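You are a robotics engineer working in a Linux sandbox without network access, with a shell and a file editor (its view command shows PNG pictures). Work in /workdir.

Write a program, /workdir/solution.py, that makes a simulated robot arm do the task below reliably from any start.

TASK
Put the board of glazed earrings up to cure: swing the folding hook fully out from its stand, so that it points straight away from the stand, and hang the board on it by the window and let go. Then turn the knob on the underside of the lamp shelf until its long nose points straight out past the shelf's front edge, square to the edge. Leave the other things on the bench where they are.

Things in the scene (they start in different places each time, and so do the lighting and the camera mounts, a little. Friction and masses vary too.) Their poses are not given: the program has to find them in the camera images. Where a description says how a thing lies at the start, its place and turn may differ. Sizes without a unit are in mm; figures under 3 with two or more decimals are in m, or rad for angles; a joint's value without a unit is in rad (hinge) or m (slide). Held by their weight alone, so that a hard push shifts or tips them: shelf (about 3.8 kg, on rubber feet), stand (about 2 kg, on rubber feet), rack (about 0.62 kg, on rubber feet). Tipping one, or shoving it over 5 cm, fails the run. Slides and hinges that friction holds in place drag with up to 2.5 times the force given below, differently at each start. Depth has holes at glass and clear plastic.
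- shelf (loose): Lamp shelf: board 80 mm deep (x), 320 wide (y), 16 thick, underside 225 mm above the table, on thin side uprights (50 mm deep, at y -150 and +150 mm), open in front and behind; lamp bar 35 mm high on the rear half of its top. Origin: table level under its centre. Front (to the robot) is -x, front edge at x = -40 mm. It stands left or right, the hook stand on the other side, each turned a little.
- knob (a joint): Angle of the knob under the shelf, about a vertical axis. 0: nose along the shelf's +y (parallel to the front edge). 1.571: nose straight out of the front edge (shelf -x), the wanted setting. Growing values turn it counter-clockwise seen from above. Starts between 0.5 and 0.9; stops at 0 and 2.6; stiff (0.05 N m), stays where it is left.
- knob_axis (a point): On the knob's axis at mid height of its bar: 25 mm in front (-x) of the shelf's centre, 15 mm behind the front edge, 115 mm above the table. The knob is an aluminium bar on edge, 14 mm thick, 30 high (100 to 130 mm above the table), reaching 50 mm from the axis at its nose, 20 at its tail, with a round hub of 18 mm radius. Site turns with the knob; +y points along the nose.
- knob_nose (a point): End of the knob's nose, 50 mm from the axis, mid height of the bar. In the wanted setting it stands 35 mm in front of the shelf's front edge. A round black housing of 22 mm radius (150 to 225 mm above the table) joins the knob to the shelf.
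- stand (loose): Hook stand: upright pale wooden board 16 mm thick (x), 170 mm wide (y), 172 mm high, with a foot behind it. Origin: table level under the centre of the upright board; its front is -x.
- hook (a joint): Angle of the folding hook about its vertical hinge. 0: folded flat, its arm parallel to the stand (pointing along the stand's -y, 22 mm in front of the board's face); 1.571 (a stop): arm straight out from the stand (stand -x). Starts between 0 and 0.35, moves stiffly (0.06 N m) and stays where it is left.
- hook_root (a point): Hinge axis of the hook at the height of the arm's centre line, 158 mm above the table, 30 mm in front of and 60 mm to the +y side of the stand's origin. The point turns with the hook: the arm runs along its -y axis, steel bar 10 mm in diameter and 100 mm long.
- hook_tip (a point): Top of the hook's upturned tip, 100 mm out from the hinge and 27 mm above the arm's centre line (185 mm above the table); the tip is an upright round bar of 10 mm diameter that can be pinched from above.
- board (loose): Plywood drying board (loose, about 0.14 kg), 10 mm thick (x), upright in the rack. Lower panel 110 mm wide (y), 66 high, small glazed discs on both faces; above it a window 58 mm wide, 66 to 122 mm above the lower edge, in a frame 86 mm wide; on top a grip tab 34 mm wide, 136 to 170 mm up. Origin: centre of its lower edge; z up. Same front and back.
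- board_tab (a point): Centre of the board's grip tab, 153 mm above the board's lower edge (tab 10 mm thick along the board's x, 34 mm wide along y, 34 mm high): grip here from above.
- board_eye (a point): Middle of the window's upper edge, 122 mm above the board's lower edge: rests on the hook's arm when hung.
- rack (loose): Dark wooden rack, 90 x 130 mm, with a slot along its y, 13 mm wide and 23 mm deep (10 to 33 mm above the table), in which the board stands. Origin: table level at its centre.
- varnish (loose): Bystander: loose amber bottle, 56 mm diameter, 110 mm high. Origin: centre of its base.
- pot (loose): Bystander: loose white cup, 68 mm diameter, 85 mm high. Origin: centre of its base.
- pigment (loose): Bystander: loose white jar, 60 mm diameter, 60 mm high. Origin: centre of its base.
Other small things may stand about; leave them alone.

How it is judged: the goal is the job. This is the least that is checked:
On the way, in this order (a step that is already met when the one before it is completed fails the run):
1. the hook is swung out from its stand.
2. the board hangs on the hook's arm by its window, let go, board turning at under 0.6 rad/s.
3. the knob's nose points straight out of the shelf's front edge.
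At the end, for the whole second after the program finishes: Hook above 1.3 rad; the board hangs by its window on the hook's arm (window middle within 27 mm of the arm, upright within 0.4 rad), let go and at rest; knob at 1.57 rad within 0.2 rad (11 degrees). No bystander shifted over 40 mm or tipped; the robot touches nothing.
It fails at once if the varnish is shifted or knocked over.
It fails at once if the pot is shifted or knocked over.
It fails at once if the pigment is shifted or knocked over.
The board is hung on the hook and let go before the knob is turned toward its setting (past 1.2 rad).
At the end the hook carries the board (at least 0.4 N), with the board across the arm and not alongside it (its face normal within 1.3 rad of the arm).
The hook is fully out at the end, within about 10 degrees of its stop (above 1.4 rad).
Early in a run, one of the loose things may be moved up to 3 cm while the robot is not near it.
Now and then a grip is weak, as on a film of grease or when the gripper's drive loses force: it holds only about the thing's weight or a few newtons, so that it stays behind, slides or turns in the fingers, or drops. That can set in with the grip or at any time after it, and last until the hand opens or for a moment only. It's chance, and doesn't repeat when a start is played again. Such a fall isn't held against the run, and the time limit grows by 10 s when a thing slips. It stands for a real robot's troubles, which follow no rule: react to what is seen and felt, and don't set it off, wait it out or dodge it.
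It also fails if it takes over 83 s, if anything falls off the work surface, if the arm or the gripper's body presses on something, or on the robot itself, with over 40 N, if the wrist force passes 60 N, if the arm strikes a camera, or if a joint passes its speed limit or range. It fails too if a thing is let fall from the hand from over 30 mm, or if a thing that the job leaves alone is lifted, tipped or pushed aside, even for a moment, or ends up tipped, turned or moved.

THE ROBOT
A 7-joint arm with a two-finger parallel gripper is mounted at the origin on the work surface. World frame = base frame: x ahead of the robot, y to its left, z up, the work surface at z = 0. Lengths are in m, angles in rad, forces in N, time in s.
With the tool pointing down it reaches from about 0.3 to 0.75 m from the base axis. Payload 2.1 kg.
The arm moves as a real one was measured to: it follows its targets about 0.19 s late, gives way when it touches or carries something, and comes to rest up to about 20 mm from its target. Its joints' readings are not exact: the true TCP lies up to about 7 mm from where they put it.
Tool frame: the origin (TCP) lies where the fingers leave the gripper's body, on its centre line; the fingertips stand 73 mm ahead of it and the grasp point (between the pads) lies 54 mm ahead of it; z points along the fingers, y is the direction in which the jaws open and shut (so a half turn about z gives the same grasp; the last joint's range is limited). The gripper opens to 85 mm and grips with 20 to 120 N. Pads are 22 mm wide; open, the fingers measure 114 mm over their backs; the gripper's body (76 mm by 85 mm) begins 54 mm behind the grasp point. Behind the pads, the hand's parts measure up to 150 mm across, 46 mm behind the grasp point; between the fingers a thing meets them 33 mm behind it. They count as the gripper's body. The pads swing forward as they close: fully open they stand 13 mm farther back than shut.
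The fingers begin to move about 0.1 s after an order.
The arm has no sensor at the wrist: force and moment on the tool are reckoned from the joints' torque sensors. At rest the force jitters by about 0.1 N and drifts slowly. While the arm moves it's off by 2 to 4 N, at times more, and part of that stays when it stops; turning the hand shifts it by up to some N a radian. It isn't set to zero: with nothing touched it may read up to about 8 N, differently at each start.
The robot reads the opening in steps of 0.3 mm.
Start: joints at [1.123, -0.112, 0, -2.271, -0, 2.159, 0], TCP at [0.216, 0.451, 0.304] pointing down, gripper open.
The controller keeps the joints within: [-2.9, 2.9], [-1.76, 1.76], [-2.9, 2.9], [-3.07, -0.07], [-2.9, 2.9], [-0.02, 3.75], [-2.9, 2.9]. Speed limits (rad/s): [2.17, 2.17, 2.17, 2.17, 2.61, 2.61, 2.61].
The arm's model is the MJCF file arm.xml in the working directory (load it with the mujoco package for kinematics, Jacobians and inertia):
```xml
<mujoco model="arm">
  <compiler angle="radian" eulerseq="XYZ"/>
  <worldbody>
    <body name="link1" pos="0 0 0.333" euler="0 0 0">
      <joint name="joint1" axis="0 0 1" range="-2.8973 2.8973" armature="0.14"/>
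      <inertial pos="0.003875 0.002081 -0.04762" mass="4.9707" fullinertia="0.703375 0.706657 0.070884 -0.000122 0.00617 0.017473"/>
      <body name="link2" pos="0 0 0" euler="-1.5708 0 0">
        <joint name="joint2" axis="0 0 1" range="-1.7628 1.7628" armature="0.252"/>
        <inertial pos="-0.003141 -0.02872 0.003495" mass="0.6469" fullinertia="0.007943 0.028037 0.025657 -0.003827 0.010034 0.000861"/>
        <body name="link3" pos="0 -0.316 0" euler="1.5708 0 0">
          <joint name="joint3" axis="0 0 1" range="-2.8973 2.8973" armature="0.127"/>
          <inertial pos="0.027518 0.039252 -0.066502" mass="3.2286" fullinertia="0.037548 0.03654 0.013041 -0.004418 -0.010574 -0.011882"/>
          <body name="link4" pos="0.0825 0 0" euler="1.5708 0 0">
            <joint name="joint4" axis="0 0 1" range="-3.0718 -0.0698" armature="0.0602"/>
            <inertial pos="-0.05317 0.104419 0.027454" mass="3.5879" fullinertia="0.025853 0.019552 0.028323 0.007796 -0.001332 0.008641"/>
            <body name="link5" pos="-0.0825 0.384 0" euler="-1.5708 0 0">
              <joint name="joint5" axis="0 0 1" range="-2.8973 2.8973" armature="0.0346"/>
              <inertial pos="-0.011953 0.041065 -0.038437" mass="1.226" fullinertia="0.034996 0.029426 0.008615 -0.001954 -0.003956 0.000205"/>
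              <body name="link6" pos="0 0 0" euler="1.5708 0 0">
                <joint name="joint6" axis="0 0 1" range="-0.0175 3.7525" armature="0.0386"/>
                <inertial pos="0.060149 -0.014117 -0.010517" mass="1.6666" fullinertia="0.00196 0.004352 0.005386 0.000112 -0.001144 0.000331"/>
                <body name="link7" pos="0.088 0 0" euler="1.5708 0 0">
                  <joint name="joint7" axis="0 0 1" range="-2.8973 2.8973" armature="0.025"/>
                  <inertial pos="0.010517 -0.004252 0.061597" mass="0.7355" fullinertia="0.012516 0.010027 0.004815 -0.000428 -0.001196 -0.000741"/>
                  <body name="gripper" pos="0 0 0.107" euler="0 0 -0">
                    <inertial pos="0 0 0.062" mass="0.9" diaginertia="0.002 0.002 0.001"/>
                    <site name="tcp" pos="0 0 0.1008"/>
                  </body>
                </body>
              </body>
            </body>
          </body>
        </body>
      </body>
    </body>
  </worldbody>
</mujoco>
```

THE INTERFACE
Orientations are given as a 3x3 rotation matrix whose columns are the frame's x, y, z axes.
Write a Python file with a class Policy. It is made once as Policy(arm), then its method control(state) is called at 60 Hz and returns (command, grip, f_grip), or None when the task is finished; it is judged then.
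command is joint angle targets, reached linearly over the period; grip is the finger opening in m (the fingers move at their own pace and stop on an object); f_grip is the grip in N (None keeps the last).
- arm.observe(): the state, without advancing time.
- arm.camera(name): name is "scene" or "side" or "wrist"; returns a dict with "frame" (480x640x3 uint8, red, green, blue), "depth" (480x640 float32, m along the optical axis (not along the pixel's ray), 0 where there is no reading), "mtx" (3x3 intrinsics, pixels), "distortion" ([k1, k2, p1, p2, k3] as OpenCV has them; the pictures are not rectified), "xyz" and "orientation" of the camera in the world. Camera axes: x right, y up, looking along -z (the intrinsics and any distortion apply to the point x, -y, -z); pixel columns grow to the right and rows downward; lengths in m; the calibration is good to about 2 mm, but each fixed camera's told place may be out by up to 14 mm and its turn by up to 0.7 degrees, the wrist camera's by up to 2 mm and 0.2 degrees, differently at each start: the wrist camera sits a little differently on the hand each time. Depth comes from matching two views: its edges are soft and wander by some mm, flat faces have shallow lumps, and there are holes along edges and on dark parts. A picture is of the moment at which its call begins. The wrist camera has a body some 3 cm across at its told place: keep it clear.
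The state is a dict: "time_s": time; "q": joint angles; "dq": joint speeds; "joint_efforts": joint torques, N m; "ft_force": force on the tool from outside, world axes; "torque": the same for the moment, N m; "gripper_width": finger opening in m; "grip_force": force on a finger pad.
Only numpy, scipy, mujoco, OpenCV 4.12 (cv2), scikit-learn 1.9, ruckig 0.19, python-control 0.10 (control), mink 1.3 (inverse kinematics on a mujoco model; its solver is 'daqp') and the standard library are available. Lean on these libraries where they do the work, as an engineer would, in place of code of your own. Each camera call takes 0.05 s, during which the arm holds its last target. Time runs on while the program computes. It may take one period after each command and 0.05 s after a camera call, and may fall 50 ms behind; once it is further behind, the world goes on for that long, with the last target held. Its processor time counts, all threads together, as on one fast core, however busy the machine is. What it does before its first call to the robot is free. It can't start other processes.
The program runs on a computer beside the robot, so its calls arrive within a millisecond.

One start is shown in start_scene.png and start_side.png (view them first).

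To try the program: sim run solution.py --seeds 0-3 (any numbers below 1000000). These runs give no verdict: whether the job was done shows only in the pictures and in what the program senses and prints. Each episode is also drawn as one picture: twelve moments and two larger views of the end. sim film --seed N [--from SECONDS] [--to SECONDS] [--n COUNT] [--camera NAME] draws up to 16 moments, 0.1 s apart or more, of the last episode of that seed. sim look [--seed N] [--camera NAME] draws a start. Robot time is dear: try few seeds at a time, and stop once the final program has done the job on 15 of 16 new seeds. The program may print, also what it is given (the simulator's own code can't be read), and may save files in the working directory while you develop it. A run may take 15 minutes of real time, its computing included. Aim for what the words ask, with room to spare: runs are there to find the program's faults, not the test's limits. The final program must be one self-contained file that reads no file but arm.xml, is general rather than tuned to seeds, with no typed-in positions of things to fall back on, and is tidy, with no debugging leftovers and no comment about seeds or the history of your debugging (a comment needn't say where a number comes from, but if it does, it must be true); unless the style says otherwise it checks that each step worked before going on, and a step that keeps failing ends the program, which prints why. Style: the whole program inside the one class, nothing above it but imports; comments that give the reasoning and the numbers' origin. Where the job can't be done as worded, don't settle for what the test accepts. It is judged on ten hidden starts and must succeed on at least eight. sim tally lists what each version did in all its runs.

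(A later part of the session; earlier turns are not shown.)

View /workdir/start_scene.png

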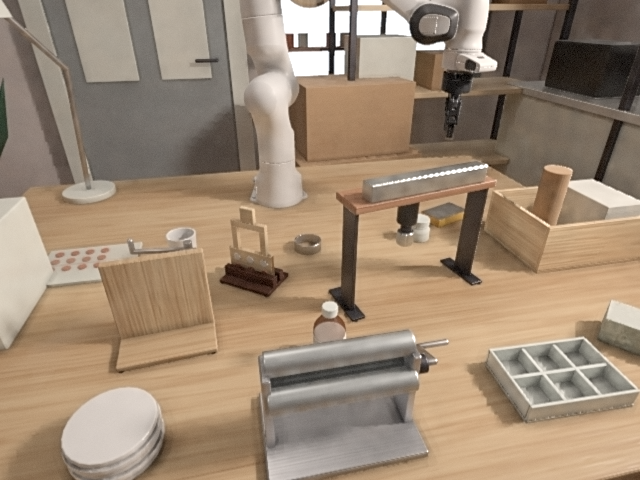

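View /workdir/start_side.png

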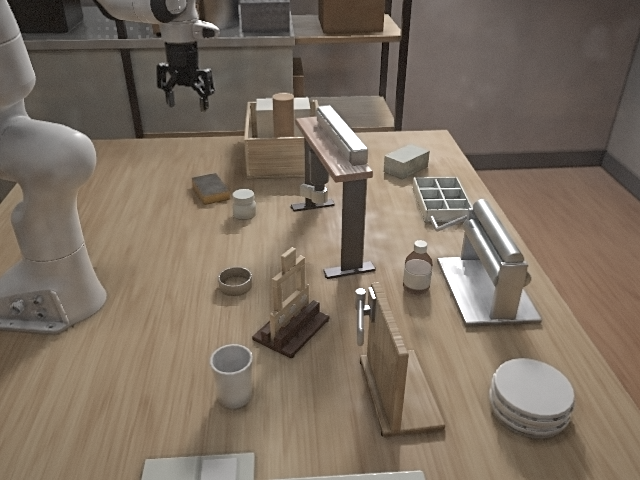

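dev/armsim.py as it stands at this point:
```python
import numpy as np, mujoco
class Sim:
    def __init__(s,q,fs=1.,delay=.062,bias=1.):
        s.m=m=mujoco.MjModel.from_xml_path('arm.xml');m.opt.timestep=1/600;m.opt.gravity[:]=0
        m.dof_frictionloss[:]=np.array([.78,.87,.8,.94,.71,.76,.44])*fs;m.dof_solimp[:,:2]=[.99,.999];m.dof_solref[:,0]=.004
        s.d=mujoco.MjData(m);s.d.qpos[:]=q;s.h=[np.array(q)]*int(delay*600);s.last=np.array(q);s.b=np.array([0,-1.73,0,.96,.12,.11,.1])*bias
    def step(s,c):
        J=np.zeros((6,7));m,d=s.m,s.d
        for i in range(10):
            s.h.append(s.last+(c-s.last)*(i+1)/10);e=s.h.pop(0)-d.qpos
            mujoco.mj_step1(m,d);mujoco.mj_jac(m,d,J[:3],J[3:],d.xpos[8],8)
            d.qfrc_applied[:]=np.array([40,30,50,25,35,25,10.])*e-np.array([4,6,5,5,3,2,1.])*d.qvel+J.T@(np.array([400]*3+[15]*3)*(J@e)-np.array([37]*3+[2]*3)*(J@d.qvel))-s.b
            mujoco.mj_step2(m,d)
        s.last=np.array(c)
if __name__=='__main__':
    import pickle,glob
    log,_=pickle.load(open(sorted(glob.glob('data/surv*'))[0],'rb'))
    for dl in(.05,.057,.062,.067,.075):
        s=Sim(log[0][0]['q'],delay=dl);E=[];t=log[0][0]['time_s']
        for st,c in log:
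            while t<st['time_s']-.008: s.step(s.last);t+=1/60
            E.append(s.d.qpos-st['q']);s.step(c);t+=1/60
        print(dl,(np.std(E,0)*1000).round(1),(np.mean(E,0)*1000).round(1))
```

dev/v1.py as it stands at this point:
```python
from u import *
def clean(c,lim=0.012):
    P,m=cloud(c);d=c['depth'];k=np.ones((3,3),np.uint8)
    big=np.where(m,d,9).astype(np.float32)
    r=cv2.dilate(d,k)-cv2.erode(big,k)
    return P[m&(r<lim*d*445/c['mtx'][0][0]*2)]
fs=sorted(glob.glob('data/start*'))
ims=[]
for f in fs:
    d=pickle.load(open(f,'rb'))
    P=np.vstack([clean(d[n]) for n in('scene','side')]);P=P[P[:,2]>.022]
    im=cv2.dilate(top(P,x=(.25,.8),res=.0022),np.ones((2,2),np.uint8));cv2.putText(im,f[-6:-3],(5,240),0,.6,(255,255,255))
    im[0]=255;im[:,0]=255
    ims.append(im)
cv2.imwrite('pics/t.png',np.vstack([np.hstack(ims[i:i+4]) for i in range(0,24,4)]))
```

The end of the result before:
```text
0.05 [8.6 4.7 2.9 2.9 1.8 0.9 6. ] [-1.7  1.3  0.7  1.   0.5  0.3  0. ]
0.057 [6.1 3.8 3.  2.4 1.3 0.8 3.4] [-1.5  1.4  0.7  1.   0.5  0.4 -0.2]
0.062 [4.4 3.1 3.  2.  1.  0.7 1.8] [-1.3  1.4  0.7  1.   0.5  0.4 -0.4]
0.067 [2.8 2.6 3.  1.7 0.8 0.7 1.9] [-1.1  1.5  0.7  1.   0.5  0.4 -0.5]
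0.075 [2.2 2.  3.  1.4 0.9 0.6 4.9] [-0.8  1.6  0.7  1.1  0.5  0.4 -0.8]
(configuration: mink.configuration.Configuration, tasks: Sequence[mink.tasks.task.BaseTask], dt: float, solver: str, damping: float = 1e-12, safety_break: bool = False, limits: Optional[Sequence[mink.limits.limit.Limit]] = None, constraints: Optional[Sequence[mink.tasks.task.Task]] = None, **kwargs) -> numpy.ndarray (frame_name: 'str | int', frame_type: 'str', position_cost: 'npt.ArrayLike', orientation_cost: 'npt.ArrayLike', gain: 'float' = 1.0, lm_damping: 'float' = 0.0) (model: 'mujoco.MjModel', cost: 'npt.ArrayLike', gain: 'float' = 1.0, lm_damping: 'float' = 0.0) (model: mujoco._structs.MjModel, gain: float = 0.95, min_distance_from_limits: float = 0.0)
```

```bash
cd /workdir; cat > solution.py <<'E'
import cv2
import mink
import mujoco
import numpy as np
from scipy.ndimage import gaussian_filter1d
from scipy.optimize import least_squares
from scipy.spatial import cKDTree
from scipy.spatial.transform import Rotation
from sklearn.cluster import DBSCAN


class Policy:
    """Swings the hook out, hangs the board on it and turns the knob.

    The job is one generator that yields once per control period. The fixed
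    cameras say roughly where things are. Each step measures its object with
    the wrist camera just before touching it, and again afterwards to check.

    Poses are 4x4 matrices. The "hand" frame is the tool frame moved to the
    grasp point. Units are m, rad, N and s unless marked.
    """

    class Setback(Exception):
        """One attempt at a step went wrong; the step may be tried again."""

    # ---- The arm -----------------------------------------------------------
    RATE = 60
    GRASP_AHEAD = 0.054
    # Zero errors of the joint readings, fitted so that the table lies flat
    # at z = 0 in wrist pictures taken from many poses.
    JOINT_ZERO = np.array([0, 0.0024, 0.0039, 0, 0.016, -0.0098, -0.0123])
    # Joint plus Cartesian spring and damper, with dry friction, a steady load
    # and a dead time: a model that matches recorded free motions of the arm.
    JOINT_K = np.array([40, 30, 50, 25, 35, 25, 10.0])
    JOINT_D = np.array([4, 6, 5, 5, 3, 2, 1.0])
    TOOL_K = np.array([400, 400, 400, 15, 15, 15.0])
    TOOL_D = np.array([37, 37, 37, 2, 2, 2.0])
    FRICTION = np.array([0.78, 0.87, 0.8, 0.94, 0.71, 0.76, 0.44])
    LOAD = np.array([0, -1.73, 0, 0.96, 0.12, 0.11, 0.1])
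    LEAD = 5                # dead time in periods
    JOINT_SPEED = 1.3       # 60 % of the lowest speed limit
    FAST, SLOW = 0.45, 0.09  # hand speeds in the open and next to things
    BUMP = 15.0             # well over the force reading's error in motion
    TRAVEL_Z = 0.33         # fingertips pass 35 mm over the lamp bar (276 mm)
    OPEN = 0.085

    # ---- The things, from the task's drawings ------------------------------
    # A part is a box in mm: centre, half sizes, then a radius added around its
    # upright edges and a radius added all round. "arm" parts turn about
    # "pivot". "face" is a rectangle (half width, lowest and highest z) of the
    # x = 0 plane that the thing fills, used to test a fit.
    STAND = dict(
        body=[(0, 0, 86, 8, 85, 86, 0, 0),
              (-30, 60, 157, 0, 0, 19, 8, 0)],      # knuckle, sized from pictures
        arm=[(0, -50, 158, 0, 50, 0, 0, 5),
             (0, -100, 169, 0, 0, 11, 0, 5)],
        pivot=(-0.030, 0.060), sense=-1, travel=1.571)
    BOARD = dict(
        body=[(0, 0, 33, 5, 55, 33, 0, 0),
              (0, 36, 94, 5, 7, 28, 0, 0),
              (0, -36, 94, 5, 7, 28, 0, 0),
              (0, 0, 129, 5, 43, 7, 0, 0),
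              (0, 0, 153, 5, 17, 17, 0, 0)])
    SHELF = dict(
        body=[(0, 0, 233, 40, 160, 8, 0, 0),
              (20, 0, 258, 17, 145, 17, 0, 0),      # lamp bar, sized from pictures
              (0, 150, 113, 25, 3, 112, 0, 0),
              (0, -150, 113, 25, 3, 112, 0, 0),
              (-25, 0, 187, 0, 0, 37, 22, 0)],
        arm=[(0, 15, 115, 7, 35, 15, 0, 0),
             (0, 0, 115, 0, 0, 15, 18, 0)],
        pivot=(-0.025, 0.0), sense=1, travel=2.6)
    OUT = 1.571             # wanted angle of both hook and knob
    ARM_Z, TIP_REACH = 0.158, 0.100
    SILL, EYE = 0.066, 0.122    # the window's lower and upper edge on the board
    HANG_REACH = 0.055      # mid arm: the opened fingers clear tip and knuckle

    def __init__(self, arm):
        self.arm = arm
        self.model = mujoco.MjModel.from_xml_path("arm.xml")
        self.data = mujoco.MjData(self.model)
        self.config = mink.Configuration(self.model)
        self.reach_task = mink.FrameTask("tcp", "site", 1.0, 0.3)
        # The spare freedom keeps joint 3 near zero, and so the elbow up.
        self.posture_task = mink.PostureTask(self.model, [0, 0, 0.01, 0, 0, 0, 0])
        self.posture_task.set_target(np.zeros(7))
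        self.limits = [mink.ConfigurationLimit(self.model, min_distance_from_limits=0.08)]
        self.rays = {}
        self.trim = np.zeros(7)
        self.grip, self.force = self.OPEN, 20.0
        self.job = self.run()

    def control(self, state):
        self.state = state
        self.q = state["q"] + self.JOINT_ZERO
        try:
            next(self.job)
        except StopIteration:
            return None
        return self.command, self.grip, self.force

    def say(self, text):
        print(f"{self.state['time_s']:5.1f} s  {text}")

    # ======================================================================
    # The job
    # ======================================================================
    def run(self):
        self.goal = self.q.copy()
        self.command = self.state["q"].copy()
        steps = [("find the things", self.survey), ("swing the hook out", self.swing_hook),
                 ("hang the board", self.hang_board), ("turn the knob", self.turn_knob)]
        for name, step in steps:
            for _ in range(4):
                try:
                    yield from step()
                    break
                except self.Setback as why:
                    self.say(f"{name}: {why}")
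                    yield from self.back_off()
            else:
                self.say(f"giving up: could not {name}")
                return
        self.say("done")

    def back_off(self):
        """Let go and withdraw along the fingers, the way the hand came in."""
        self.goal = self.q.copy()
        yield from self.fingers(max(self.state["gripper_width"], 0.03))
        hand = self.fk(self.goal)
        if hand[2, 3] < 0.25:
            yield from self.move([hand @ self.pose((0, 0, -0.07))], self.SLOW, limit=np.inf)

    def survey(self):
        """Rough poses from the fixed cameras: the tallest thing first."""
        told = self.arm.camera("wrist")
        self.eye_in_hand = (np.linalg.inv(self.fk(self.state["q"]))
                            @ self.matrix(told["orientation"], told["xyz"]))
        points = np.vstack([self.fixed_cloud("scene"), self.fixed_cloud("side")])
        reach = np.hypot(points[:, 0], points[:, 1])
        from_hand = np.linalg.norm(points[:, :2] - self.fk(self.q)[:2, 3], axis=1)
        points = points[(reach > 0.28) & (reach < 0.82) & (from_hand > 0.1) & (points[:, 2] > 0.04)]
        self.shelf = self.find(points, self.SHELF, "shelf")
        points = points[self.distance(self.SHELF, self.shelf, points, self.OUT) > 0.03]
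        self.stand = self.find(points, self.STAND, "stand")
        points = points[self.distance(self.STAND, self.stand, points, 0.0) > 0.03]
        self.board = self.find(points, self.BOARD, "board")
        self.hook = 0.0
        yield

    # ---- Hook --------------------------------------------------------------
    def swing_hook(self):
        yield from self.inspect_stand()
        if self.hook < self.OUT - 0.08:
            # Near the stand there is no room for a finger behind the tip, so the
            # jaws close along the arm; further out they close across it.
            spin = 0.0 if self.hook < 0.7 else np.pi / 2

            def pinch(angle):
                # The fingertips, 19 mm past the grasp point, stay 6 mm over the arm.
                return (self.joint_frame(self.STAND, self.stand, angle)
                        @ self.hand((0, -self.TIP_REACH, 0.188), spin))

            self.grip = 0.032
            start = pinch(self.hook)
            yield from self.move([self.raised(start, 0.04)], 0.25)
            yield from self.move([start], self.SLOW)
            yield from self.settle()
            width = yield from self.fingers(0.0, 20)
            if not 0.006 < width < 0.014:
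                raise self.Setback("missed the hook's tip")
            # The hinge's drag holds the yielding arm about 3 mm back.
            arc = np.linspace(self.hook, self.OUT + 0.03, 24)[1:]
            yield from self.move([pinch(a) for a in arc], 0.07, soft=True)
            yield from self.fingers(0.032)
            yield from self.move([self.raised(pinch(self.OUT), 0.05)], 0.15)
            yield from self.inspect_stand()
        if self.hook < self.OUT - 0.08:
            raise self.Setback(f"the hook stands at {self.hook:.2f} rad")
        self.say(f"hook out at {self.hook:.2f} rad")

    def inspect_stand(self):
        self.grip = self.OPEN
        yield from self.travel(self.view(self.stand, (-0.05, 0.02, 0.15), 0.15, 0.27))
        self.surroundings = points = yield from self.wrist_cloud()
        rough = self.find(points, self.STAND, "stand", self.stand)
        self.stand, self.hook = self.fit_jointed(points, self.STAND, rough, "hook")

    # ---- Board -------------------------------------------------------------
    def hang_board(self):
        yield from self.pick_from_rack()
        yield from self.thread()
        yield from self.check_hanging()

    def pick_from_rack(self):
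        self.grip = self.OPEN
        yield from self.travel(self.view(self.board, (0, 0, 0.12), 0.2, 0.32))
        points = yield from self.wrist_cloud()
        points = points[self.distance(self.STAND, self.stand, points, self.hook) > 0.012]
        self.board = self.find(points, self.BOARD, "board", self.board)
        self.board, _ = self.fit(points[points[:, 2] > 0.04], self.BOARD, self.board, "xyzYZ")

        # The jaws close on the tab's faces, so the camera lies to one side. On the
        # shelf's side it leaves joint 7 more range at the hook, if there is room.
        side = np.sign(self.stand[1, 3] - self.shelf[1, 3])
        for spin in (side * np.pi / 2, -side * np.pi / 2):
            hold = self.hand((0, 0, 0.157), spin)
            camera = (self.board @ hold @ self.eye_in_hand)[None, :3, 3]
            if self.distance(self.SHELF, self.shelf, camera, 0.0)[0] > 0.07:
                break
        grasp = self.board @ hold
        self.grip = 0.04
        yield from self.travel(self.raised(grasp, 0.06))
        yield from self.move([grasp], self.SLOW)
        yield from self.settle()
        width = yield from self.fingers(0.0, 60)
        if not 0.006 < width < 0.014:
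            raise self.Setback("missed the board's tab")
        self.held = np.linalg.inv(hold)
        yield from self.move([self.raised(grasp, 0.035)], self.SLOW, soft=True)
        yield from self.measure_hold()

    def measure_hold(self):
        """See how the board sits in the jaws; it can only slide in their plane."""
        points = yield from self.wrist_cloud()
        hand = self.fk(self.q)
        if self.state["gripper_width"] < 0.005:
            raise self.Setback("the board slipped out")
        board, _ = self.fit(points, self.BOARD, hand @ self.held, "yzX")
        self.held = np.linalg.inv(hand) @ board
        return points

    def on_hook(self, reach, height, lean=0.0):
        """Hand pose that puts the window's sill this far out along the hook and
        this high, the board's top leaning away from the stand."""
        hook = self.joint_frame(self.STAND, self.stand, self.hook) @ self.pose(yaw=np.pi / 2)
        board = hook @ self.pose((-reach, 0, height), pitch=-lean) @ self.pose((0, 0, -self.SILL))
        return board @ np.linalg.inv(self.held)

    def threading(self, lean):
        """Sill positions (reach, height, lean): above the entry, the entry, on the arm.

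        The sill passes 11 mm under the arm, which leaves the window's top 13 mm
        over the tip. A leaning board slides in along its own plane and is then
        righted about its lower edge, which so stays high until it is well inside.
        """
        height = 0.142
        entry = self.TIP_REACH + (0.028 - 0.012 * lean) / np.cos(lean) - 0.016 * np.tan(lean)
        way = [(entry + 0.12 * np.sin(lean), height + 0.12 * np.cos(lean), lean), (entry, height, lean)]
        leans = np.linspace(lean, 0, 6) if lean else [0.0]
        return way + [(self.HANG_REACH + self.SILL * np.sin(a), height, a) for a in leans]

    def choose_lean(self):
        """Upright, unless something under the hook reaches the board's path."""
        points = self.surroundings
        points = points[(points[:, 2] > 0.03) & (points[:, 2] < 0.13)]
        points = points[self.distance(self.STAND, self.stand, points, self.hook) > 0.02]
        points = points[self.distance(self.BOARD, self.board, points) > 0.02]
        points = points[np.linalg.norm(points[:, :2] - self.on_hook(0.1, 0)[:2, 3], axis=1) < 0.15]
        room = {}
        for lean in (0.0, 0.45, 0.75):
            way = np.array(self.threading(lean))
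            way = np.vstack([np.linspace(a, b, 5) for a, b in zip(way, way[1:])])
            gaps = np.min([self.distance(self.BOARD, self.on_hook(*w) @ self.held, points)
                           for w in way], axis=0)
            # The fifth nearest point, so that a stray one does not decide.
            room[lean] = np.sort(np.r_[gaps, np.ones(5)])[4]
            if room[lean] > 0.012:
                break
        return max(room, key=room.get)

    def thread(self):
        way = self.threading(self.choose_lean())
        above = self.on_hook(*way[0])
        # Carried at this height, the lower edge passes over the hook's tip.
        height = 0.2 + np.linalg.norm(self.held[:3, 3])
        yield from self.travel(above, height, 0.35)
        points = yield from self.measure_hold()
        self.refit_hook(points)
        yield from self.move([self.on_hook(*way[1])], 0.14)
        points = yield from self.measure_hold()
        self.refit_hook(points)
        yield from self.move([self.on_hook(*w) for w in way[1:]], 0.07)
        yield from self.measure_hold()
        # Set down with the window's top 1 mm over the arm, so as not to press on it.
        rest = self.on_hook(self.HANG_REACH, self.ARM_Z + 0.006 - (self.EYE - self.SILL))
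        yield from self.move([rest], 0.05)
        yield from self.settle()
        self.board = self.fk(self.q) @ self.held
        yield from self.fingers(0.032)
        yield from self.move([rest @ self.pose((0, 0, -0.06))], 0.12)

    def refit_hook(self, points):
        points = points[self.distance(self.BOARD, self.fk(self.q) @ self.held, points) > 0.01]
        self.stand, self.hook = self.fit_jointed(points, self.STAND, self.stand, "hook")

    def check_hanging(self):
        self.grip = self.OPEN
        yield from self.travel(self.view(self.stand, (-0.07, 0.04, 0.14), 0.3, 0.3))
        points = yield from self.wrist_cloud()
        self.board, _ = self.fit(points[points[:, 2] > 0.03], self.BOARD, self.board, "xyzXYZ")
        hook = self.joint_frame(self.STAND, self.stand, self.hook)
        x, y, z = (np.linalg.inv(hook) @ self.board @ (0, 0, self.EYE, 1))[:3]
        if (self.coverage(points, self.BOARD, self.board) < 0.5 or abs(x) > 0.025
                or not 0 < -y < self.TIP_REACH or abs(z - self.ARM_Z - 0.005) > 0.012):
            raise self.Setback("the board is not on the hook")
        self.say(f"board hangs {-y * 1000:.0f} mm out, {x * 1000:+.0f} mm off centre")

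    # ---- Knob --------------------------------------------------------------
    def turn_knob(self):
        knob = yield from self.inspect_shelf()
        if abs(knob - self.OUT) > 0.09:
            def fork(heading, aside=0.0):
                # Tilted 40 degrees, the hand's body stays clear of the shelf's edge;
                # 45 mm out, the pads take the nose and miss the hub.
                frame = self.joint_frame(self.SHELF, self.shelf, heading)
                return frame @ self.hand((-aside, 0.045, 0.122), -np.pi / 2, 0.7)

            # The hand cannot line up with a nose that lies close along the shelf. It
            # forks the nose at a slant and sweeps it into line as the jaws narrow.
            heading = np.clip(knob, self.OUT - 0.5, self.OUT + 0.5)
            aside = 0.035 * np.sin(knob - heading)
            start = fork(heading, aside)
            self.grip = 0.055
            yield from self.move([start @ self.pose((0, 0, -0.05))], 0.25)
            yield from self.move([start], self.SLOW)
            self.grip = 0.026
            yield from self.move([fork(heading)], 0.04, soft=True)
            width = yield from self.fingers(0.0, 20)
            if not 0.010 < width < 0.02:
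                raise self.Setback("missed the knob's nose")
            arc = np.linspace(heading, self.OUT, 10)[1:]
            yield from self.move([fork(a) for a in arc], 0.025, soft=True)
            yield from self.fingers(0.04)
            yield from self.move([fork(self.OUT) @ self.pose((0, 0, -0.05))], 0.12)
            knob = yield from self.inspect_shelf()
        if abs(knob - self.OUT) > 0.09:
            raise self.Setback(f"the knob stands at {knob:.2f} rad")
        self.say(f"knob at {knob:.2f} rad")

    def inspect_shelf(self):
        self.grip = self.OPEN
        yield from self.travel(self.view(self.shelf, (-0.035, 0, 0.125), 0.65, 0.27))
        points = yield from self.wrist_cloud()
        points = points[points[:, 2] > 0.04]
        rough, _ = self.fit(points, self.SHELF, self.shelf, "xyZ", 1.0, (0.03, 0.01))
        self.shelf, knob = self.fit_jointed(points, self.SHELF, rough, "knob")
        return knob

    # ======================================================================
    # Vision
    # ======================================================================
    def cloud(self, name):
        """A camera's depth as points in its own frame, and its told pose."""
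        shot = self.arm.camera(name)
        if name not in self.rays:
            pixels = np.mgrid[0:480:2, 0:640:2][::-1].reshape(2, -1).T.astype(float)
            xy = cv2.undistortPoints(pixels[:, None].copy(), np.array(shot["mtx"]),
                                     np.array(shot["distortion"], float))[:, 0]
            self.rays[name] = np.c_[xy[:, 0], -xy[:, 1], -np.ones(len(xy))]
        # Depth smears across outlines: drop pixels whose neighbours differ by
        # more than 10 pixel widths, steeper than any face worth seeing.
        depth, kernel = shot["depth"], np.ones((3, 3), np.uint8)
        spread = cv2.dilate(depth, kernel) - cv2.erode(np.where(depth > 0, depth, 9), kernel)
        good = ((depth > 0) & (spread < 10 * depth / shot["mtx"][0][0]))[::2, ::2].ravel()
        points = self.rays[name][good] * depth[::2, ::2].reshape(-1, 1)[good]
        return points, self.matrix(shot["orientation"], shot["xyz"])

    def fixed_cloud(self, name):
        """World points, levelled on the table to take out most of the mount's error."""
        points, camera = self.cloud(name)
        points = self.apply(camera, points)
        near = np.linalg.norm(points[:, :2], axis=1) < 0.8
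        table = points[near & (abs(points[:, 2]) < 0.04)][::20]
        plane = least_squares(lambda p: table[:, :2] @ p[:2] + p[2] - table[:, 2],
                              np.zeros(3), loss="cauchy", f_scale=0.003).x
        points[:, 2] -= points[:, :2] @ plane[:2] + plane[2]
        return self.thin(points[points[:, 2] < 0.3], 0.005)

    def wrist_cloud(self):
        """Come to rest, then return the world points seen, without the hand's own."""
        yield from self.wait(0.1)
        points = self.apply(self.eye_in_hand, self.cloud("wrist")[0])
        x, y, z = abs(points[:, 0]), abs(points[:, 1]), points[:, 2]
        own = (y < 0.09) & (((x < 0.016) & (z < 0.024)) | ((x < 0.06) & (z < -0.005)))
        points = self.apply(self.fk(self.q), points[~own])
        return self.thin(points[points[:, 2] > -0.02], 0.002)

    @staticmethod
    def thin(points, cell):
        """One point per cube, so that near surfaces do not outvote far ones."""
        keys = np.floor(points / cell).astype(np.int64) @ (1, 1 << 20, 1 << 40)
        return points[np.unique(keys, return_index=True)[1]]

    def joint_frame(self, thing, frame, angle):
        return frame @ self.pose((*thing["pivot"], 0), thing["sense"] * angle)

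    def part_distance(self, parts, frame, points):
        parts = np.array(parts) / 1000
        local = (points - frame[:3, 3]) @ frame[:3, :3]
        x, y, z = (abs(local[:, k] - parts[:, k, None]) - parts[:, k + 3, None] for k in range(3))

        def corner(a, b):
            outside = np.sqrt(np.maximum(a, 0) ** 2 + np.maximum(b, 0) ** 2)
            return outside + np.minimum(np.maximum(a, b), 0)

        return np.min(corner(corner(x, y) - parts[:, 6, None], z) - parts[:, 7, None], axis=0)

    def distance(self, thing, frame, points, angle=None):
        """Signed distance of points from a thing; its moving arm counts if given an angle."""
        gap = self.part_distance(thing["body"], frame, points)
        if angle is None:
            return gap
        return np.minimum(gap, self.part_distance(thing["arm"], self.joint_frame(thing, frame, angle), points))

    def fit(self, points, thing, frame, free, angle=None, scales=(0.008, 0.002)):
        """Robust fit of a thing's pose to the points near it, coarse to fine.

        free names the freedoms in the thing's frame: xyz shift, XYZ turn, and
        'a' for its joint. Turns are in units of 0.1 m of arc to weigh like shifts.
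        """
        index = ["xyzXYZa".index(c) for c in free]

        def changed(p):
            step = np.zeros(7)
            step[index] = p
            turn = Rotation.from_rotvec(step[3:6] * 10).as_matrix()
            return frame @ self.matrix(turn, step[:3]), None if angle is None else angle + step[6] * 10

        def residual(p):
            moved, turned = changed(p)
            return np.r_[self.distance(thing, moved, near, turned), 0.1 * p]

        points = points[np.linalg.norm(points[:, :2] - frame[:2, 3], axis=1) < 0.25]
        for scale in scales:
            near = points[self.distance(thing, frame, points, angle) < 3 * scale]
            near = near[::1 + len(near) // (2500 if scale < 0.004 else 600)]
            frame, angle = changed(least_squares(residual, np.zeros(len(index)), loss="cauchy", f_scale=scale,
                                                 x_scale=0.01, ftol=1e-4, max_nfev=15).x)
        return frame, angle

    def coverage(self, points, thing, frame, tolerance=0.006):
        """Share of the thing's bulk, above the clutter's level, that has points on it."""
        probes = []
        for part in np.array(thing["body"]) / 1000:
            axes = [np.linspace(c - h, c + h, 3 + int(h / 0.008))[1:-1] for c, h in zip(part[:3], part[3:6])]
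            probes.append(np.stack(np.meshgrid(*axes), -1).reshape(-1, 3))
        probes = np.vstack(probes)
        probes = self.apply(frame, probes[probes[:, 2] > 0.04])
        points = points[np.linalg.norm(points - probes.mean(axis=0), axis=1) < 0.25]
        # The probes lie inside the thing, up to 8 mm under the face that is seen.
        return np.mean(cKDTree(points).query(probes, distance_upper_bound=0.008 + tolerance)[0] < 1)

    def find(self, points, thing, name, guess=None):
        """Pose of an upright thing: try it on each blob of a level slice, keep the best."""
        # Only the shelf reaches 215 mm. From 120 to 150 mm the stand and the board
        # are above the bystanders and below the hook.
        low, high = (0.215, 0.29) if thing is self.SHELF else (0.12, 0.15)
        points = points[points[:, 2] > 0.04]
        if guess is not None:
            points = points[np.linalg.norm(points[:, :2] - guess[:2, 3], axis=1) < 0.16]
        flat = self.thin(points[(points[:, 2] > low) & (points[:, 2] < high)] * (1, 1, 0), 0.004)[:, :2]
        labels = DBSCAN(eps=0.014, min_samples=3).fit_predict(flat) if len(flat) else np.zeros(0, int)
        best, best_score = None, 0.35
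        for label in set(labels) - {-1}:
            blob = flat[labels == label]
            centre, size, degrees = cv2.minAreaRect(blob.astype(np.float32))
            yaw = np.radians(degrees) + (np.pi / 2 if size[0] > size[1] else 0)
            # Things face the robot: their x points away from it.
            yaw = (yaw + np.pi / 2) % np.pi - np.pi / 2
            if max(size) < 0.02 or abs(yaw) > 1.1:
                continue
            frame = self.pose((*centre, 0.010 if thing is self.BOARD else 0), yaw)
            frame, _ = self.fit(points, thing, frame, "xyZ", scales=(0.015, 0.006))
            # A look-alike that is too big leaves points standing around the fit.
            gaps = self.distance(thing, frame, points[points[:, 2] > 0.09])
            snug = np.sum(gaps < 0.012) / max(np.sum(gaps < 0.035), 1)
            score = self.coverage(points, thing, frame) * snug
            if score > best_score:
                best, best_score = frame, score
        if best is None:
            raise self.Setback(f"cannot see the {name}")
        return best

    def fit_jointed(self, points, thing, frame, name):
        """Pose and joint angle: scan the joint's travel, then refine both together."""
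        points = points[points[:, 2] > 0.06]
        frame, _ = self.fit(points, thing, frame, "xyzZ", scales=(0.005,))
        pivot = self.joint_frame(thing, frame, 0.0)[:2, 3]
        spare = points[np.linalg.norm(points[:, :2] - pivot, axis=1) < 0.12]
        spare = spare[self.distance(thing, frame, spare) > 0.005]
        angles = np.arange(-0.1, thing["travel"] + 0.15, 0.06)
        # The first part of each moving arm is its long bar.
        hits = [np.sum(abs(self.part_distance(thing["arm"][:1], self.joint_frame(thing, frame, a), spare)) < 0.004)
                for a in angles]
        if max(hits) < 25:
            raise self.Setback(f"cannot see the {name}")
        return self.fit(points, thing, frame, "xyzZa", angles[np.argmax(hits)], (0.004, 0.002))

    # ======================================================================
    # Geometry
    # ======================================================================
    @staticmethod
    def matrix(rotation, xyz):
        frame = np.eye(4)
        frame[:3, :3], frame[:3, 3] = rotation, xyz
        return frame

    def pose(self, xyz=(0, 0, 0), yaw=0.0, pitch=0.0):
        return self.matrix(Rotation.from_euler("ZY", [yaw, pitch]).as_matrix(), xyz)

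    def hand(self, xyz, heading=0.0, tilt=0.0):
        """Fingers down and tilted towards the heading, jaws across it, camera behind."""
        return self.pose(xyz, heading, -tilt) @ np.diag([1, -1, -1, 1])

    def raised(self, frame, height):
        return self.pose((0, 0, height)) @ frame

    @staticmethod
    def apply(frame, points):
        return points @ frame[:3, :3].T + frame[:3, 3]

    def view(self, frame, target, tilt, distance):
        """Hand pose that looks at a point of a thing from its front."""
        hand = self.hand((0, 0, 0), np.arctan2(frame[1, 0], frame[0, 0]), tilt)
        seen = hand @ self.eye_in_hand @ (0, 0, -distance, 1)
        hand[:3, 3] = (frame @ (*target, 1) - seen)[:3]
        return hand

    def fk(self, q):
        self.data.qpos[:] = q
        mujoco.mj_kinematics(self.model, self.data)
        rotation = self.data.site_xmat[0].reshape(3, 3)
        return self.matrix(rotation, self.data.site_xpos[0] + self.GRASP_AHEAD * rotation[:, 2])

    def ik(self, hand, q):
        """Joint angles for a hand pose close to that of q."""
        tcp = self.matrix(hand[:3, :3], hand[:3, 3] - self.GRASP_AHEAD * hand[:3, 2])
        self.reach_task.set_target(mink.SE3.from_matrix(tcp))
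        self.config.update(q)
        for _ in range(2):
            step = mink.solve_ik(self.config, [self.reach_task, self.posture_task], 1.0, "daqp",
                                 damping=1e-4, limits=self.limits)
            self.config.integrate_inplace(step, 1.0)
        return self.config.q

    # ======================================================================
    # Motion
    # ======================================================================
    def travel(self, target, height=None, speed=FAST):
        """Go to a pose; for more than a short hop, pass over everything on the bench."""
        start = self.fk(self.goal)
        way = [target]
        if height is not None or np.linalg.norm((target - start)[:2, 3]) > 0.13:
            height = height or self.TRAVEL_Z
            way = [self.raised(p, max(height - p[2, 3], 0)) for p in (start, target)] + way
        yield from self.move(way, speed)

    def move(self, way, speed, soft=False, limit=BUMP):
        """Straight lines through the poses, with ramps and corners smoothed in time.

        soft is for moves in contact: errors are then left to the arm's spring
        instead of being driven out against the thing.
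        """
        here = self.fk(self.goal)
        knots, times = [self.goal], [0.0]
        for there in way:
            shift = (there - here)[:3, 3]
            turn = Rotation.from_matrix(there[:3, :3] @ here[:3, :3].T).as_rotvec()
            count = 1 + int(max(np.linalg.norm(shift) / 0.015, np.linalg.norm(turn) / 0.06))
            for u in np.arange(1, count + 1) / count:
                rotation = Rotation.from_rotvec(u * turn).as_matrix() @ here[:3, :3]
                knots.append(self.ik(self.matrix(rotation, here[:3, 3] + u * shift), knots[-1]))
                times.append(times[-1] + max(np.linalg.norm(shift) / count / speed, 1e-4,
                                             abs(knots[-1] - knots[-2]).max() / self.JOINT_SPEED))
            here = there
        if np.linalg.norm((self.fk(knots[-1]) - here)[:3, 3]) > 0.005:
            raise self.Setback("out of reach")
        blend = 0.06 + 0.12 * speed
        clock = np.arange(-2.5 * blend - self.LEAD / self.RATE, times[-1] + 2.5 * blend + 0.03, 1 / self.RATE)
        path = np.stack([np.interp(clock, times, joint) for joint in np.transpose(knots)], axis=1)
        path = gaussian_filter1d(path, blend * self.RATE, axis=0, mode="nearest", truncate=2.5)
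        rate = np.gradient(path, axis=0) * self.RATE
        accel = np.gradient(rate, axis=0) * self.RATE

        self.soft = soft
        at_rest = self.state["ft_force"].copy()
        push = np.zeros(3)
        for now in range(len(path)):
            ahead = min(now + self.LEAD, len(path) - 1)
            self.goal = path[now]
            self.drive(path[ahead], rate[ahead], accel[ahead])
            yield
            push += 0.25 * (self.state["ft_force"] - at_rest - push)
            if np.linalg.norm(push) > limit:
                raise self.Setback("the hand ran into something")

    def drive(self, q, rate, accel):
        """Set the target ahead of q by the stretch that the arm's spring will need."""
        self.fk(q)
        mujoco.mj_comPos(self.model, self.data)
        flange = self.model.body("gripper").id
        jac = np.zeros((6, 7))
        mujoco.mj_jac(self.model, self.data, jac[:3], jac[3:], self.data.xpos[flange], flange)
        mujoco.mj_makeM(self.model, self.data)
        inertial = np.zeros(7)
        mujoco.mj_mulM(self.model, self.data, inertial, accel)
        error = np.zeros(7) if self.soft else self.goal - self.q
        self.trim = np.clip(self.trim + 1.5 * error / self.RATE, -0.02, 0.02)
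        torque = (inertial + self.JOINT_D * rate + jac.T @ (self.TOOL_D * (jac @ rate)) + self.LOAD
                  + self.FRICTION * np.tanh((rate + 3 * error) / 0.015))
        stretch = np.linalg.solve(np.diag(self.JOINT_K) + jac.T * self.TOOL_K @ jac, torque)
        command = q + stretch + self.trim + 0.5 * error - self.JOINT_ZERO
        self.command = np.clip(command, *self.model.jnt_range.T)

    def wait(self, seconds):
        for _ in range(round(seconds * self.RATE)):
            self.drive(self.goal, np.zeros(7), np.zeros(7))
            yield

    def settle(self):
        """Wait, at most 0.8 s, until the hand is within 1 mm of its goal."""
        for _ in range(16):
            if np.linalg.norm((self.fk(self.q) - self.fk(self.goal))[:3, 3]) < 0.001:
                return
            yield from self.wait(0.05)

    def fingers(self, width, force=None):
        """Open or close with the arm yielding; returns the opening once it is steady."""
        self.grip, self.force, self.soft = width, force or self.force, True
        yield from self.wait(0.2)
        for _ in range(20):
            before = self.state["gripper_width"]
            yield from self.wait(0.08)
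            if abs(self.state["gripper_width"] - before) < 0.0005:
                break
        return self.state["gripper_width"]

    soft = False
E
cat > dev/t_track.py <<'E'
import sys;sys.path.insert(0,'.')
from solution import *
from armsim import Sim
import time
def test(**kw):
    class P(Policy):
        def run(s):
            s.goal=s.q.copy();s.command=s.state['q']
            H=s.hand
            for w,v,soft in [([H((.42,-.25,.33),0,.15)],.45,0),([H((.5,-.3,.23))],.25,0),([H((.5,-.3,.19))],.09,0),
              ([H((.5-.1*np.sin(a),-.2-.1*np.cos(a),.19),-a) for a in np.linspace(0,1.57,24)],.07,1),([H((.4,-.2,.24),-1.57)],.15,0),
              ([H((.4,-.2,.35),-1.57),H((.45,.25,.35),-1.57)],.35,0),([H((.45,.25,.23),-1.57)],.14,0),([H((.52,.25,.23),-1.57)],.07,0),([H((.52,.25,.195),-1.57)],.05,0)]:
                E=[];t=s.state['time_s']
                for _ in s.move(w,v,soft):
                    E.append(np.linalg.norm((s.fk(s.q)-s.fk(s.goal))[:3,3]));yield
                T=s.state['time_s']-t
                yield from s.wait(.3)
                print(f'{T:.1f}s {max(E)*1e3:.1f}/{E[-1]*1e3:.1f}/{np.linalg.norm((s.fk(s.q)-s.fk(s.goal))[:3,3])*1e3:.1f}',end=' | ')
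            print()
    p=P(None);sim=Sim([1.123,-.105,0,-2.27,0,2.159,0],**kw);t=0
    while (r:=p.control(dict(time_s=t,q=sim.d.qpos.copy(),ft_force=np.zeros(3)))) is not None: sim.step(r[0]);t+=1/60
for kw in [dict(delay=.067),dict(delay=.06,fs=1.2,bias=.7),dict(delay=.075,fs=.8,bias=1.2)]: test(**kw)
E
python dev/t_track.py
cat > dev/t_find.py <<'E'
import sys;sys.path.insert(0,'.')
from solution import *
import pickle,glob,time
class A:
    def camera(s,n): return s.d[n]
for f in sorted(glob.glob('data/start*')):
    a=A();a.d=pickle.load(open(f,'rb'));p=Policy(a);p.state=a.d['st'];p.q=p.state['q'];t=time.process_time()
    try: list(p.survey())
    except p.Setback as e: print(f,e);continue
    print(f[-6:-3],*[np.r_[T[:2,3],np.arctan2(T[1,0],T[0,0])].round(3) for T in(p.shelf,p.stand,p.board)],round(time.process_time()-t,2))
E
OMP_NUM_THREADS=1 python dev/t_find.py
```

```text
2.3s 4.4/2.0/1.9 | 1.1s 1.9/1.1/1.1 | 0.9s 1.1/0.3/0.3 | 2.7s 1.1/1.0/1.0 | 0.9s 1.0/0.3/0.3 | 2.2s 1.4/1.4/1.3 | 1.4s 1.3/0.5/0.4 | 1.5s 1.7/0.6/0.6 | 1.1s 0.8/0.5/0.5 | 
2.3s 5.6/2.7/2.4 | 1.1s 2.4/1.6/1.1 | 0.9s 1.2/0.8/0.8 | 2.7s 2.5/0.6/0.6 | 0.9s 1.6/1.3/1.2 | 2.2s 2.6/1.8/1.7 | 1.4s 1.7/1.1/1.1 | 1.5s 2.1/0.8/0.8 | 1.1s 0.9/0.9/0.9 | 
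2.3s 3.5/2.2/1.0 | 1.1s 2.3/1.1/0.5 | 0.9s 1.0/0.7/0.7 | 2.7s 1.9/1.8/1.8 | 0.9s 1.8/0.8/0.8 | 2.2s 2.5/2.2/1.1 | 1.4s 1.1/0.9/0.8 | 1.5s 1.6/0.3/0.3 | 1.1s 0.7/0.2/0.2 | 
000 [ 0.627 -0.204 -0.322] [0.547 0.292 0.088] [0.476 0.122 0.186] 0.15
001 [0.517 0.32  0.659] [ 0.523 -0.193 -0.031] [ 0.46   0.079 -0.236] 0.14
002 [ 0.529 -0.273 -0.244] [ 0.559  0.195 -0.031] [ 0.453  0.023 -0.206] 0.11
003 [ 0.57   0.236 -0.235] [ 0.516 -0.341 -0.13 ] [ 0.557 -0.103  0.086] 0.14
004 [ 0.601 -0.288 -0.352] [ 0.587  0.306 -0.278] [0.406 0.144 0.531] 0.14
005 [0.594 0.253 0.161] [ 0.539 -0.324 -0.037] [0.473 0.047 0.422] 0.12
006 [ 0.525 -0.218  0.192] [ 0.598  0.322 -0.065] [ 0.54   0.059 -0.457] 0.13
007 [ 0.632  0.169 -0.367] [ 0.592 -0.302  0.126] [ 0.531 -0.104 -0.275] 0.14
008 [ 0.661 -0.24  -0.177] [ 0.671  0.243 -0.202] [ 0.476 -0.081 -0.384] 0.1
009 [0.636 0.29  0.184] [ 0.607 -0.22   0.18 ] [ 0.534 -0.039 -0.633] 0.1
010 [ 0.63  -0.233 -0.426] [0.565 0.295 0.133] [0.499 0.03  0.07 ] 0.12
011 [ 0.499 -0.346  0.018] [ 0.59   0.311 -0.008] [0.579 0.028 0.054] 0.15
012 [ 0.66   0.255 -0.172] [ 0.63  -0.211 -0.161] [ 0.557 -0.01  -0.057] 0.18
013 [0.536 0.281 0.075] [ 0.57  -0.219 -0.338] [0.562 0.003 0.128] 0.14
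014 [0.588 0.242 0.229] [ 0.639 -0.248  0.09 ] [ 0.521 -0.031  0.125] 0.16
015 [ 0.626 -0.117  0.191] [ 0.53   0.269 -0.065] [-0.592  0.375  0.044] 0.1
016 [ 0.579 -0.238  0.318] [ 0.639  0.219 -0.169] [0.481 0.073 0.317] 0.15
017 [ 0.559 -0.34  -0.585] [0.559 0.205 0.039] [ 0.466  0.03  -0.182] 0.16
018 [ 0.576  0.318 -0.171] [ 0.571 -0.345 -0.117] [0.507 0.048 0.119] 0.1
019 [ 0.659  0.243 -0.207] [ 0.626 -0.302  0.019] [ 0.543  0.035 -0.048] 0.1
020 [0.611 0.281 0.127] [ 0.576 -0.372  0.201] [ 0.593 -0.046 -0.251] 0.11
021 [ 0.595 -0.191 -0.41 ] [ 0.576  0.307 -0.148] [ 0.503 -0.052  0.608] 0.13
022 [0.639 0.302 0.059] [ 0.549 -0.232  0.127] [0.588 0.039 0.049] 0.12
023 [ 0.544 -0.333 -0.164] [ 0.606  0.252 -0.119] [0.55  0.053 0.031] 0.12
```

```bash
cd /workdir; sed -i 's/points = points\[(reach > 0.28) & (reach < 0.82)/points = points[(points[:, 0] > 0.25) \& (reach < 0.82)/' solution.py
sed 's/            if score > best_score:/            print("   ",name,frame[:2,3].round(2),round(score,2),round(snug,2),end="")\n&/' solution.py > /tmp/solution.py; sed "s#insert(0,'.')#insert(0,'/tmp')#" dev/t_find.py > dev/t_find2.py;  OMP_NUM_THREADS=1 python dev/t_find2.py | cut -c1-260
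cat > dev/mk.py <<'E'
# builds dev/dbg.py = solution + recording subclass
src=open('solution.py').read().replace('class Policy:','class Base:')
src+='''
import pickle,time,os,traceback
class Rec:
    def __init__(s,arm,p): s.a=arm;s.p=p
    def camera(s,n):
        c=s.a.camera(n);s.p.ev.append(('shot',s.p.state['time_s'],n,c,s.p.state['q'].copy()));return c
    def observe(s): return s.a.observe()
class Policy(Base):
    def __init__(s,arm):
        s.ev=[];s.log=[];super().__init__(Rec(arm,s));s.id=time.time_ns()
    def fit(s,points,thing,frame,free,angle=None,scales=(0.008,0.002)):
        r=super().fit(points,thing,frame,free,angle,scales)
        if scales[-1]<0.003:
            n=[k for k in('STAND','BOARD','SHELF') if getattr(s,k) is thing][0]
            s.ev.append(('fit',s.state['time_s'],n,r,s.fk(s.q)@s.eye_in_hand,points.astype('f4')))
            T=r[0];print(f"      {s.state['time_s']:.1f} {n} {free}",(T[:3,3]*1e3).round(1),Rotation.from_matrix(T[:3,:3]).as_euler('ZYX').round(3),r[1] and round(r[1],3),'moved',((np.linalg.inv(frame)@T)[:3,3]*1e3).round(1),'cov',round(s.coverage(points,thing,T),2))
        return r
    def control(s,st):
        try: r=super().control(st)
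        except Exception: traceback.print_exc();print(traceback.format_exc());r=None
        if r is None or st['time_s']>81.5 and not hasattr(s,'saved'):
            s.saved=1;pickle.dump((s.ev,s.log),open(f'data/run_{s.id}.pk','wb'));print('ID',s.id)
        if r is not None: s.log.append((st,r[0].copy(),s.goal.copy(),s.grip))
        return r
'''
import sys
if len(sys.argv)>1: src+=open(sys.argv[1]).read()
open('dev/dbg.py','w').write(src)
E
cat > dev/go.sh <<'E'
cd /workdir; python dev/mk.py $2; sim run dev/dbg.py --seeds $1 > /tmp/o.txt; cat /tmp/o.txt
python - <<'F'
import re,os
for blk in re.split(r'\n(?=seed )',open('/tmp/o.txt').read()):
    m=re.search(r'ID (\d+)',blk)
    if m: os.rename(f'data/run_{m[1]}.pk',f"data/ep_{int(re.match(r'seed (\d+)',blk)[1])}.pk")
F
E
```

```bash
cd /workdir; bash dev/go.sh 0
```

```text
    shelf [ 0.63 -0.2 ] 0.69 0.97    stand [0.47 0.12] 0.65 1.0    stand [0.55 0.29] 0.99 0.99    stand [0.55 0.29] 0.99 0.99    stand [0.44 0.56] 0.34 0.64    stand [0.43 0.66] 0.19 0.53    board [0.48 0.12] 0.98 0.98    board [0.45 0.56] 0.34 0.5    board [0
    shelf [0.52 0.32] 0.82 0.98    stand [ 0.52 -0.19] 0.99 0.99    stand [ 0.54 -0.2 ] 0.95 0.95    stand [0.46 0.07] 0.55 1.0    stand [0.44 0.55] 0.3 0.66    board [0.46 0.08] 0.98 0.98    board [0.47 0.56] 0.33 0.59001 [0.517 0.32  0.659] [ 0.523 -0.193 -0
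    shelf [ 0.53 -0.27] 0.8 0.98    stand [0.46 0.05] 0.52 0.98    stand [0.56 0.19] 0.97 0.99    stand [0.43 0.67] 0.23 0.51    board [0.45 0.02] 0.92 0.95    board [0.38 0.72] 0.37 0.85002 [ 0.529 -0.273 -0.244] [ 0.559  0.195 -0.031] [ 0.453  0.023 -0.206] 
    shelf [0.57 0.24] 0.71 0.97    stand [ 0.52 -0.34] 0.99 0.99    stand [ 0.56 -0.1 ] 0.56 0.98    stand [0.43 0.56] 0.38 0.7    stand [0.43 0.67] 0.3 0.63    board [ 0.56 -0.1 ] 0.98 0.98    board [0.45 0.57] 0.32 0.6    board [0.38 0.71] 0.34 0.9003 [ 0.57
    shelf [ 0.6  -0.29] 0.73 0.98    stand [0.39 0.17] 0.59 1.0    stand [0.59 0.31] 0.97 0.98    stand [0.43 0.56] 0.36 0.66    stand [0.43 0.66] 0.24 0.55    board [0.41 0.14] 1.0 1.0    board [0.45 0.56] 0.36 0.54    board [0.37 0.69] 0.32 0.7004 [ 0.601 -0
    shelf [0.59 0.25] 0.68 0.96    stand [ 0.54 -0.32] 0.99 0.99    stand [0.47 0.05] 0.7 1.0    board [0.47 0.05] 0.98 0.98005 [0.594 0.253 0.161] [ 0.539 -0.324 -0.037] [0.473 0.047 0.422] 0.07
    shelf [ 0.52 -0.22] 0.78 0.96    stand [0.54 0.06] 0.55 1.0    stand [0.6  0.32] 0.98 0.99    stand [0.44 0.66] 0.25 0.46    board [0.54 0.06] 1.0 1.0    board [0.38 0.72] 0.4 0.91006 [ 0.525 -0.218  0.192] [ 0.598  0.322 -0.065] [ 0.54   0.059 -0.457] 0.0
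    shelf [0.63 0.17] 0.62 0.97    shelf [0.63 0.17] 0.62 0.97    shelf [0.67 0.26] 0.24 0.82    stand [ 0.59 -0.3 ] 0.99 0.99    stand [ 0.53 -0.11] 0.6 1.0    stand [0.41 0.56] 0.34 0.68    board [ 0.53 -0.1 ] 0.98 0.98    board [0.44 0.58] 0.27 0.5007 [ 0.6
    shelf [ 0.66 -0.24] 0.64 0.97    stand [ 0.46 -0.11] 0.54 0.99    stand [0.67 0.24] 0.97 0.98    board [ 0.48 -0.08] 1.0 1.0008 [ 0.661 -0.24  -0.177] [ 0.671  0.243 -0.202] [ 0.476 -0.081 -0.384] 0.07
    shelf [0.64 0.29] 0.79 0.96    stand [ 0.61 -0.22] 0.98 0.98    stand [ 0.53 -0.03] 0.65 1.0    board [ 0.53 -0.04] 1.0 1.0009 [0.636 0.29  0.184] [ 0.607 -0.22   0.18 ] [ 0.534 -0.039 -0.633] 0.07
    shelf [ 0.63 -0.23] 0.71 0.98    stand [0.5  0.02] 0.6 1.0    stand [0.57 0.3 ] 0.99 0.99    stand [0.43 0.68] 0.2 0.53    board [0.5  0.03] 1.0 1.0    board [0.42 0.69] 0.49 0.91010 [ 0.63  -0.233 -0.426] [0.565 0.295 0.133] [0.499 0.03  0.07 ] 0.08
    shelf [ 0.5  -0.35] 0.81 0.98    stand [0.58 0.02] 0.6 1.0    stand [0.59 0.31] 0.99 0.99    stand [0.58 0.31] 0.64 0.85    stand [0.41 0.69] 0.49 0.99    board [0.58 0.03] 1.0 1.0    board [0.39 0.69] 0.47 0.73011 [ 0.499 -0.346  0.018] [ 0.59   0.311 -0.
    shelf [0.66 0.26] 0.65 0.97    stand [ 0.63 -0.21] 0.98 0.98    stand [ 0.63 -0.21] 0.98 0.98    stand [ 0.55 -0.01] 0.59 1.0    stand [ 0.82 -0.02] 0.42 0.98    stand [0.42 0.65] 0.11 0.36    stand [0.4 0.7] 0.37 0.89    board [ 0.56 -0.01] 1.0 1.0    boa
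    shelf [0.54 0.28] 0.77 0.96    stand [ 0.57 -0.22] 0.99 0.99    stand [ 0.56 -0.  ] 0.65 1.0    stand [0.41 0.56] 0.3 0.68    board [0.56 0.  ] 1.0 1.0    board [0.45 0.57] 0.3 0.51013 [0.536 0.281 0.075] [ 0.57  -0.219 -0.338] [0.562 0.003 0.128] 0.09
    shelf [0.59 0.24] 0.73 0.96    stand [ 0.64 -0.25] 0.99 0.99    stand [ 0.52 -0.03] 0.62 1.0    stand [0.43 0.56] 0.33 0.6    stand [0.42 0.68] 0.21 0.51    board [ 0.52 -0.03] 0.99 0.99    board [0.45 0.57] 0.35 0.52    board [0.37 0.71] 0.42 0.75014 [0.5
    shelf [ 0.63 -0.12] 0.83 0.96    stand [0.53 0.27] 0.99 0.99data/start_015.pk cannot see the board
    shelf [ 0.58 -0.24] 0.74 0.96    stand [0.48 0.08] 0.64 1.0    stand [0.64 0.21] 0.98 0.98    stand [0.64 0.22] 0.99 0.99    stand [0.44 0.56] 0.37 0.63    stand [0.37 0.65] 0.34 0.85    board [0.48 0.07] 1.0 1.0    board [0.46 0.57] 0.34 0.49    board [0.
    shelf [ 0.56 -0.34] 0.66 0.91    stand [0.46 0.03] 0.59 1.0    stand [0.56 0.18] 0.94 0.95    stand [0.56 0.21] 0.98 0.98    stand [0.43 0.55] 0.4 0.65    board [0.47 0.03] 0.99 0.99    board [0.45 0.57] 0.35 0.52017 [ 0.559 -0.34  -0.585] [0.559 0.205 0.0
    shelf [0.58 0.32] 0.64 0.97    stand [ 0.57 -0.35] 0.98 0.98    stand [0.51 0.04] 0.65 1.0    board [0.51 0.05] 0.98 0.98018 [ 0.576  0.318 -0.171] [ 0.571 -0.345 -0.117] [0.507 0.048 0.119] 0.07
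    shelf [0.66 0.24] 0.7 0.96    shelf [0.66 0.25] 0.68 0.96    stand [ 0.63 -0.3 ] 0.98 0.98    stand [0.54 0.03] 0.58 1.0    board [0.54 0.03] 0.95 0.95019 [ 0.659  0.243 -0.207] [ 0.626 -0.302  0.019] [ 0.543  0.035 -0.048] 0.08
    shelf [0.61 0.28] 0.73 0.96    stand [ 0.58 -0.37] 0.97 0.97    stand [ 0.59 -0.04] 0.63 1.0    stand [0.44 0.66] 0.26 0.66    board [ 0.59 -0.05] 1.0 1.0    board [0.4 0.7] 0.41 0.62020 [0.611 0.281 0.127] [ 0.576 -0.372  0.201] [ 0.593 -0.046 -0.251] 0.0
    shelf [ 0.6  -0.19] 0.65 0.98    stand [ 0.51 -0.06] 0.55 1.0    stand [0.58 0.31] 1.0 1.0    stand [0.44 0.55] 0.37 0.66    board [ 0.5  -0.05] 1.0 1.0    board [0.45 0.56] 0.34 0.52021 [ 0.595 -0.191 -0.41 ] [ 0.576  0.307 -0.148] [ 0.503 -0.052  0.608] 
    shelf [0.64 0.3 ] 0.8 0.96    stand [ 0.55 -0.23] 0.98 0.98    stand [0.58 0.04] 0.63 1.0    stand [0.49 0.54] 0.32 0.6    stand [0.41 0.69] 0.29 0.95    board [0.59 0.04] 1.0 1.0    board [0.48 0.53] 0.3 0.48    board [0.36 0.72] 0.37 0.81022 [0.639 0.302
    shelf [ 0.54 -0.33] 0.72 0.98    stand [0.55 0.09] 0.42 0.79    stand [0.61 0.25] 0.95 0.95    stand [0.41 0.56] 0.4 0.68    stand [0.41 0.68] 0.14 0.42    board [0.55 0.05] 0.99 0.99    board [0.44 0.58] 0.31 0.47    board [0.35 0.7 ] 0.3 0.66023 [ 0.544
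```

```text
seed 0: ran (56.65 s, 0.12 s of it while the program computed)
  peaks (forces smoothed over 0.04 s; joint_speed as a share of its limit): {'wrist_N': 21.52, 'joint_speed': 0.5}
  printed:
          1.9 STAND xyzZa [5.496e+02 2.965e+02 2.000e-01] [0.092 0.    0.   ] 0.104 moved [0.2 3.3 0.1] cov 0.78
      5.1 s  swing the hook out: missed the hook's tip
          7.8 STAND xyzZa [5.364e+02 2.784e+02 1.000e-01] [0.091 0.    0.   ] -0.156 moved [-0.   2.9  0.1] cov 0.84
          16.3 STAND xyzZa [539.7 280.3  -0. ] [0.254 0.    0.   ] 1.847 moved [-1.  -0.2  0.1] cov 0.82
     16.3 s  hook out at 1.85 rad
          17.7 BOARD xyzYZ [480.6 123.4   9.9] [0.187 0.004 0.   ] None moved [-0.3  0.6 -0.1] cov 1.0
          22.2 BOARD yzX [481.7 115.1  30.3] [ 0.183  0.009 -0.007] None moved [  0.   -8.5 -10.9] cov 0.3
          24.2 BOARD yzX [366.8 329.1 207.7] [-0.02  -0.002  0.023] None moved [ 0.  -3.5 11.4] cov 0.51
          24.2 STAND xyzZa [5.367e+02 2.784e+02 1.000e-01] [0.248 0.    0.   ] 1.843 moved [-0.8 -1.1 -0. ] cov 0.83
          25.8 BOARD yzX [364.9 339.6  63.3] [-0.023  0.001  0.122] None moved [  0.    7.2 -13. ] cov 0.46
          25.8 STAND xyzZa [536.9 278.6   8.8] [0.253 0.    0.   ] 1.81 moved [ 0.1 -2.2 -0.1] cov 0.62
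          27.8 BOARD yzX [430.9 336.1  98.5] [0.009 0.012 0.056] None moved [ 0.   9.8 14.6] cov 0.46
          33.2 BOARD xyzXYZ [448.4 299.2  47.1] [ 0.167  0.007 -0.457] None moved [  4.6 -30.3  -3.5] cov 1.0
     33.2 s  hang the board: the board is not on the hook
          34.5 BOARD xyzYZ [561.8 327.7  35.3] [0.098 0.    0.   ] None moved [ 0.3  4.2 25.3] cov 0.84
     38.5 s  hang the board: missed the board's tab
          42.3 BOARD xyzYZ [566.4 320.7  36.1] [-0.016 -0.007  0.   ] None moved [ 1.3  1.7 26.1] cov 0.81
     46.0 s  hang the board: missed the board's tab
          49.8 BOARD xyzYZ [566.6 319.5  36.2] [-0.022 -0.006  0.   ] None moved [ 1.2 -1.  26.2] cov 0.84
     53.5 s  hang the board: missed the board's tab
     55.2 s  giving up: could not hang the board
    ID 1799223016258890571
seed 0 drawn, picture: /workdir/pics/film_34_0.png
1 run
```

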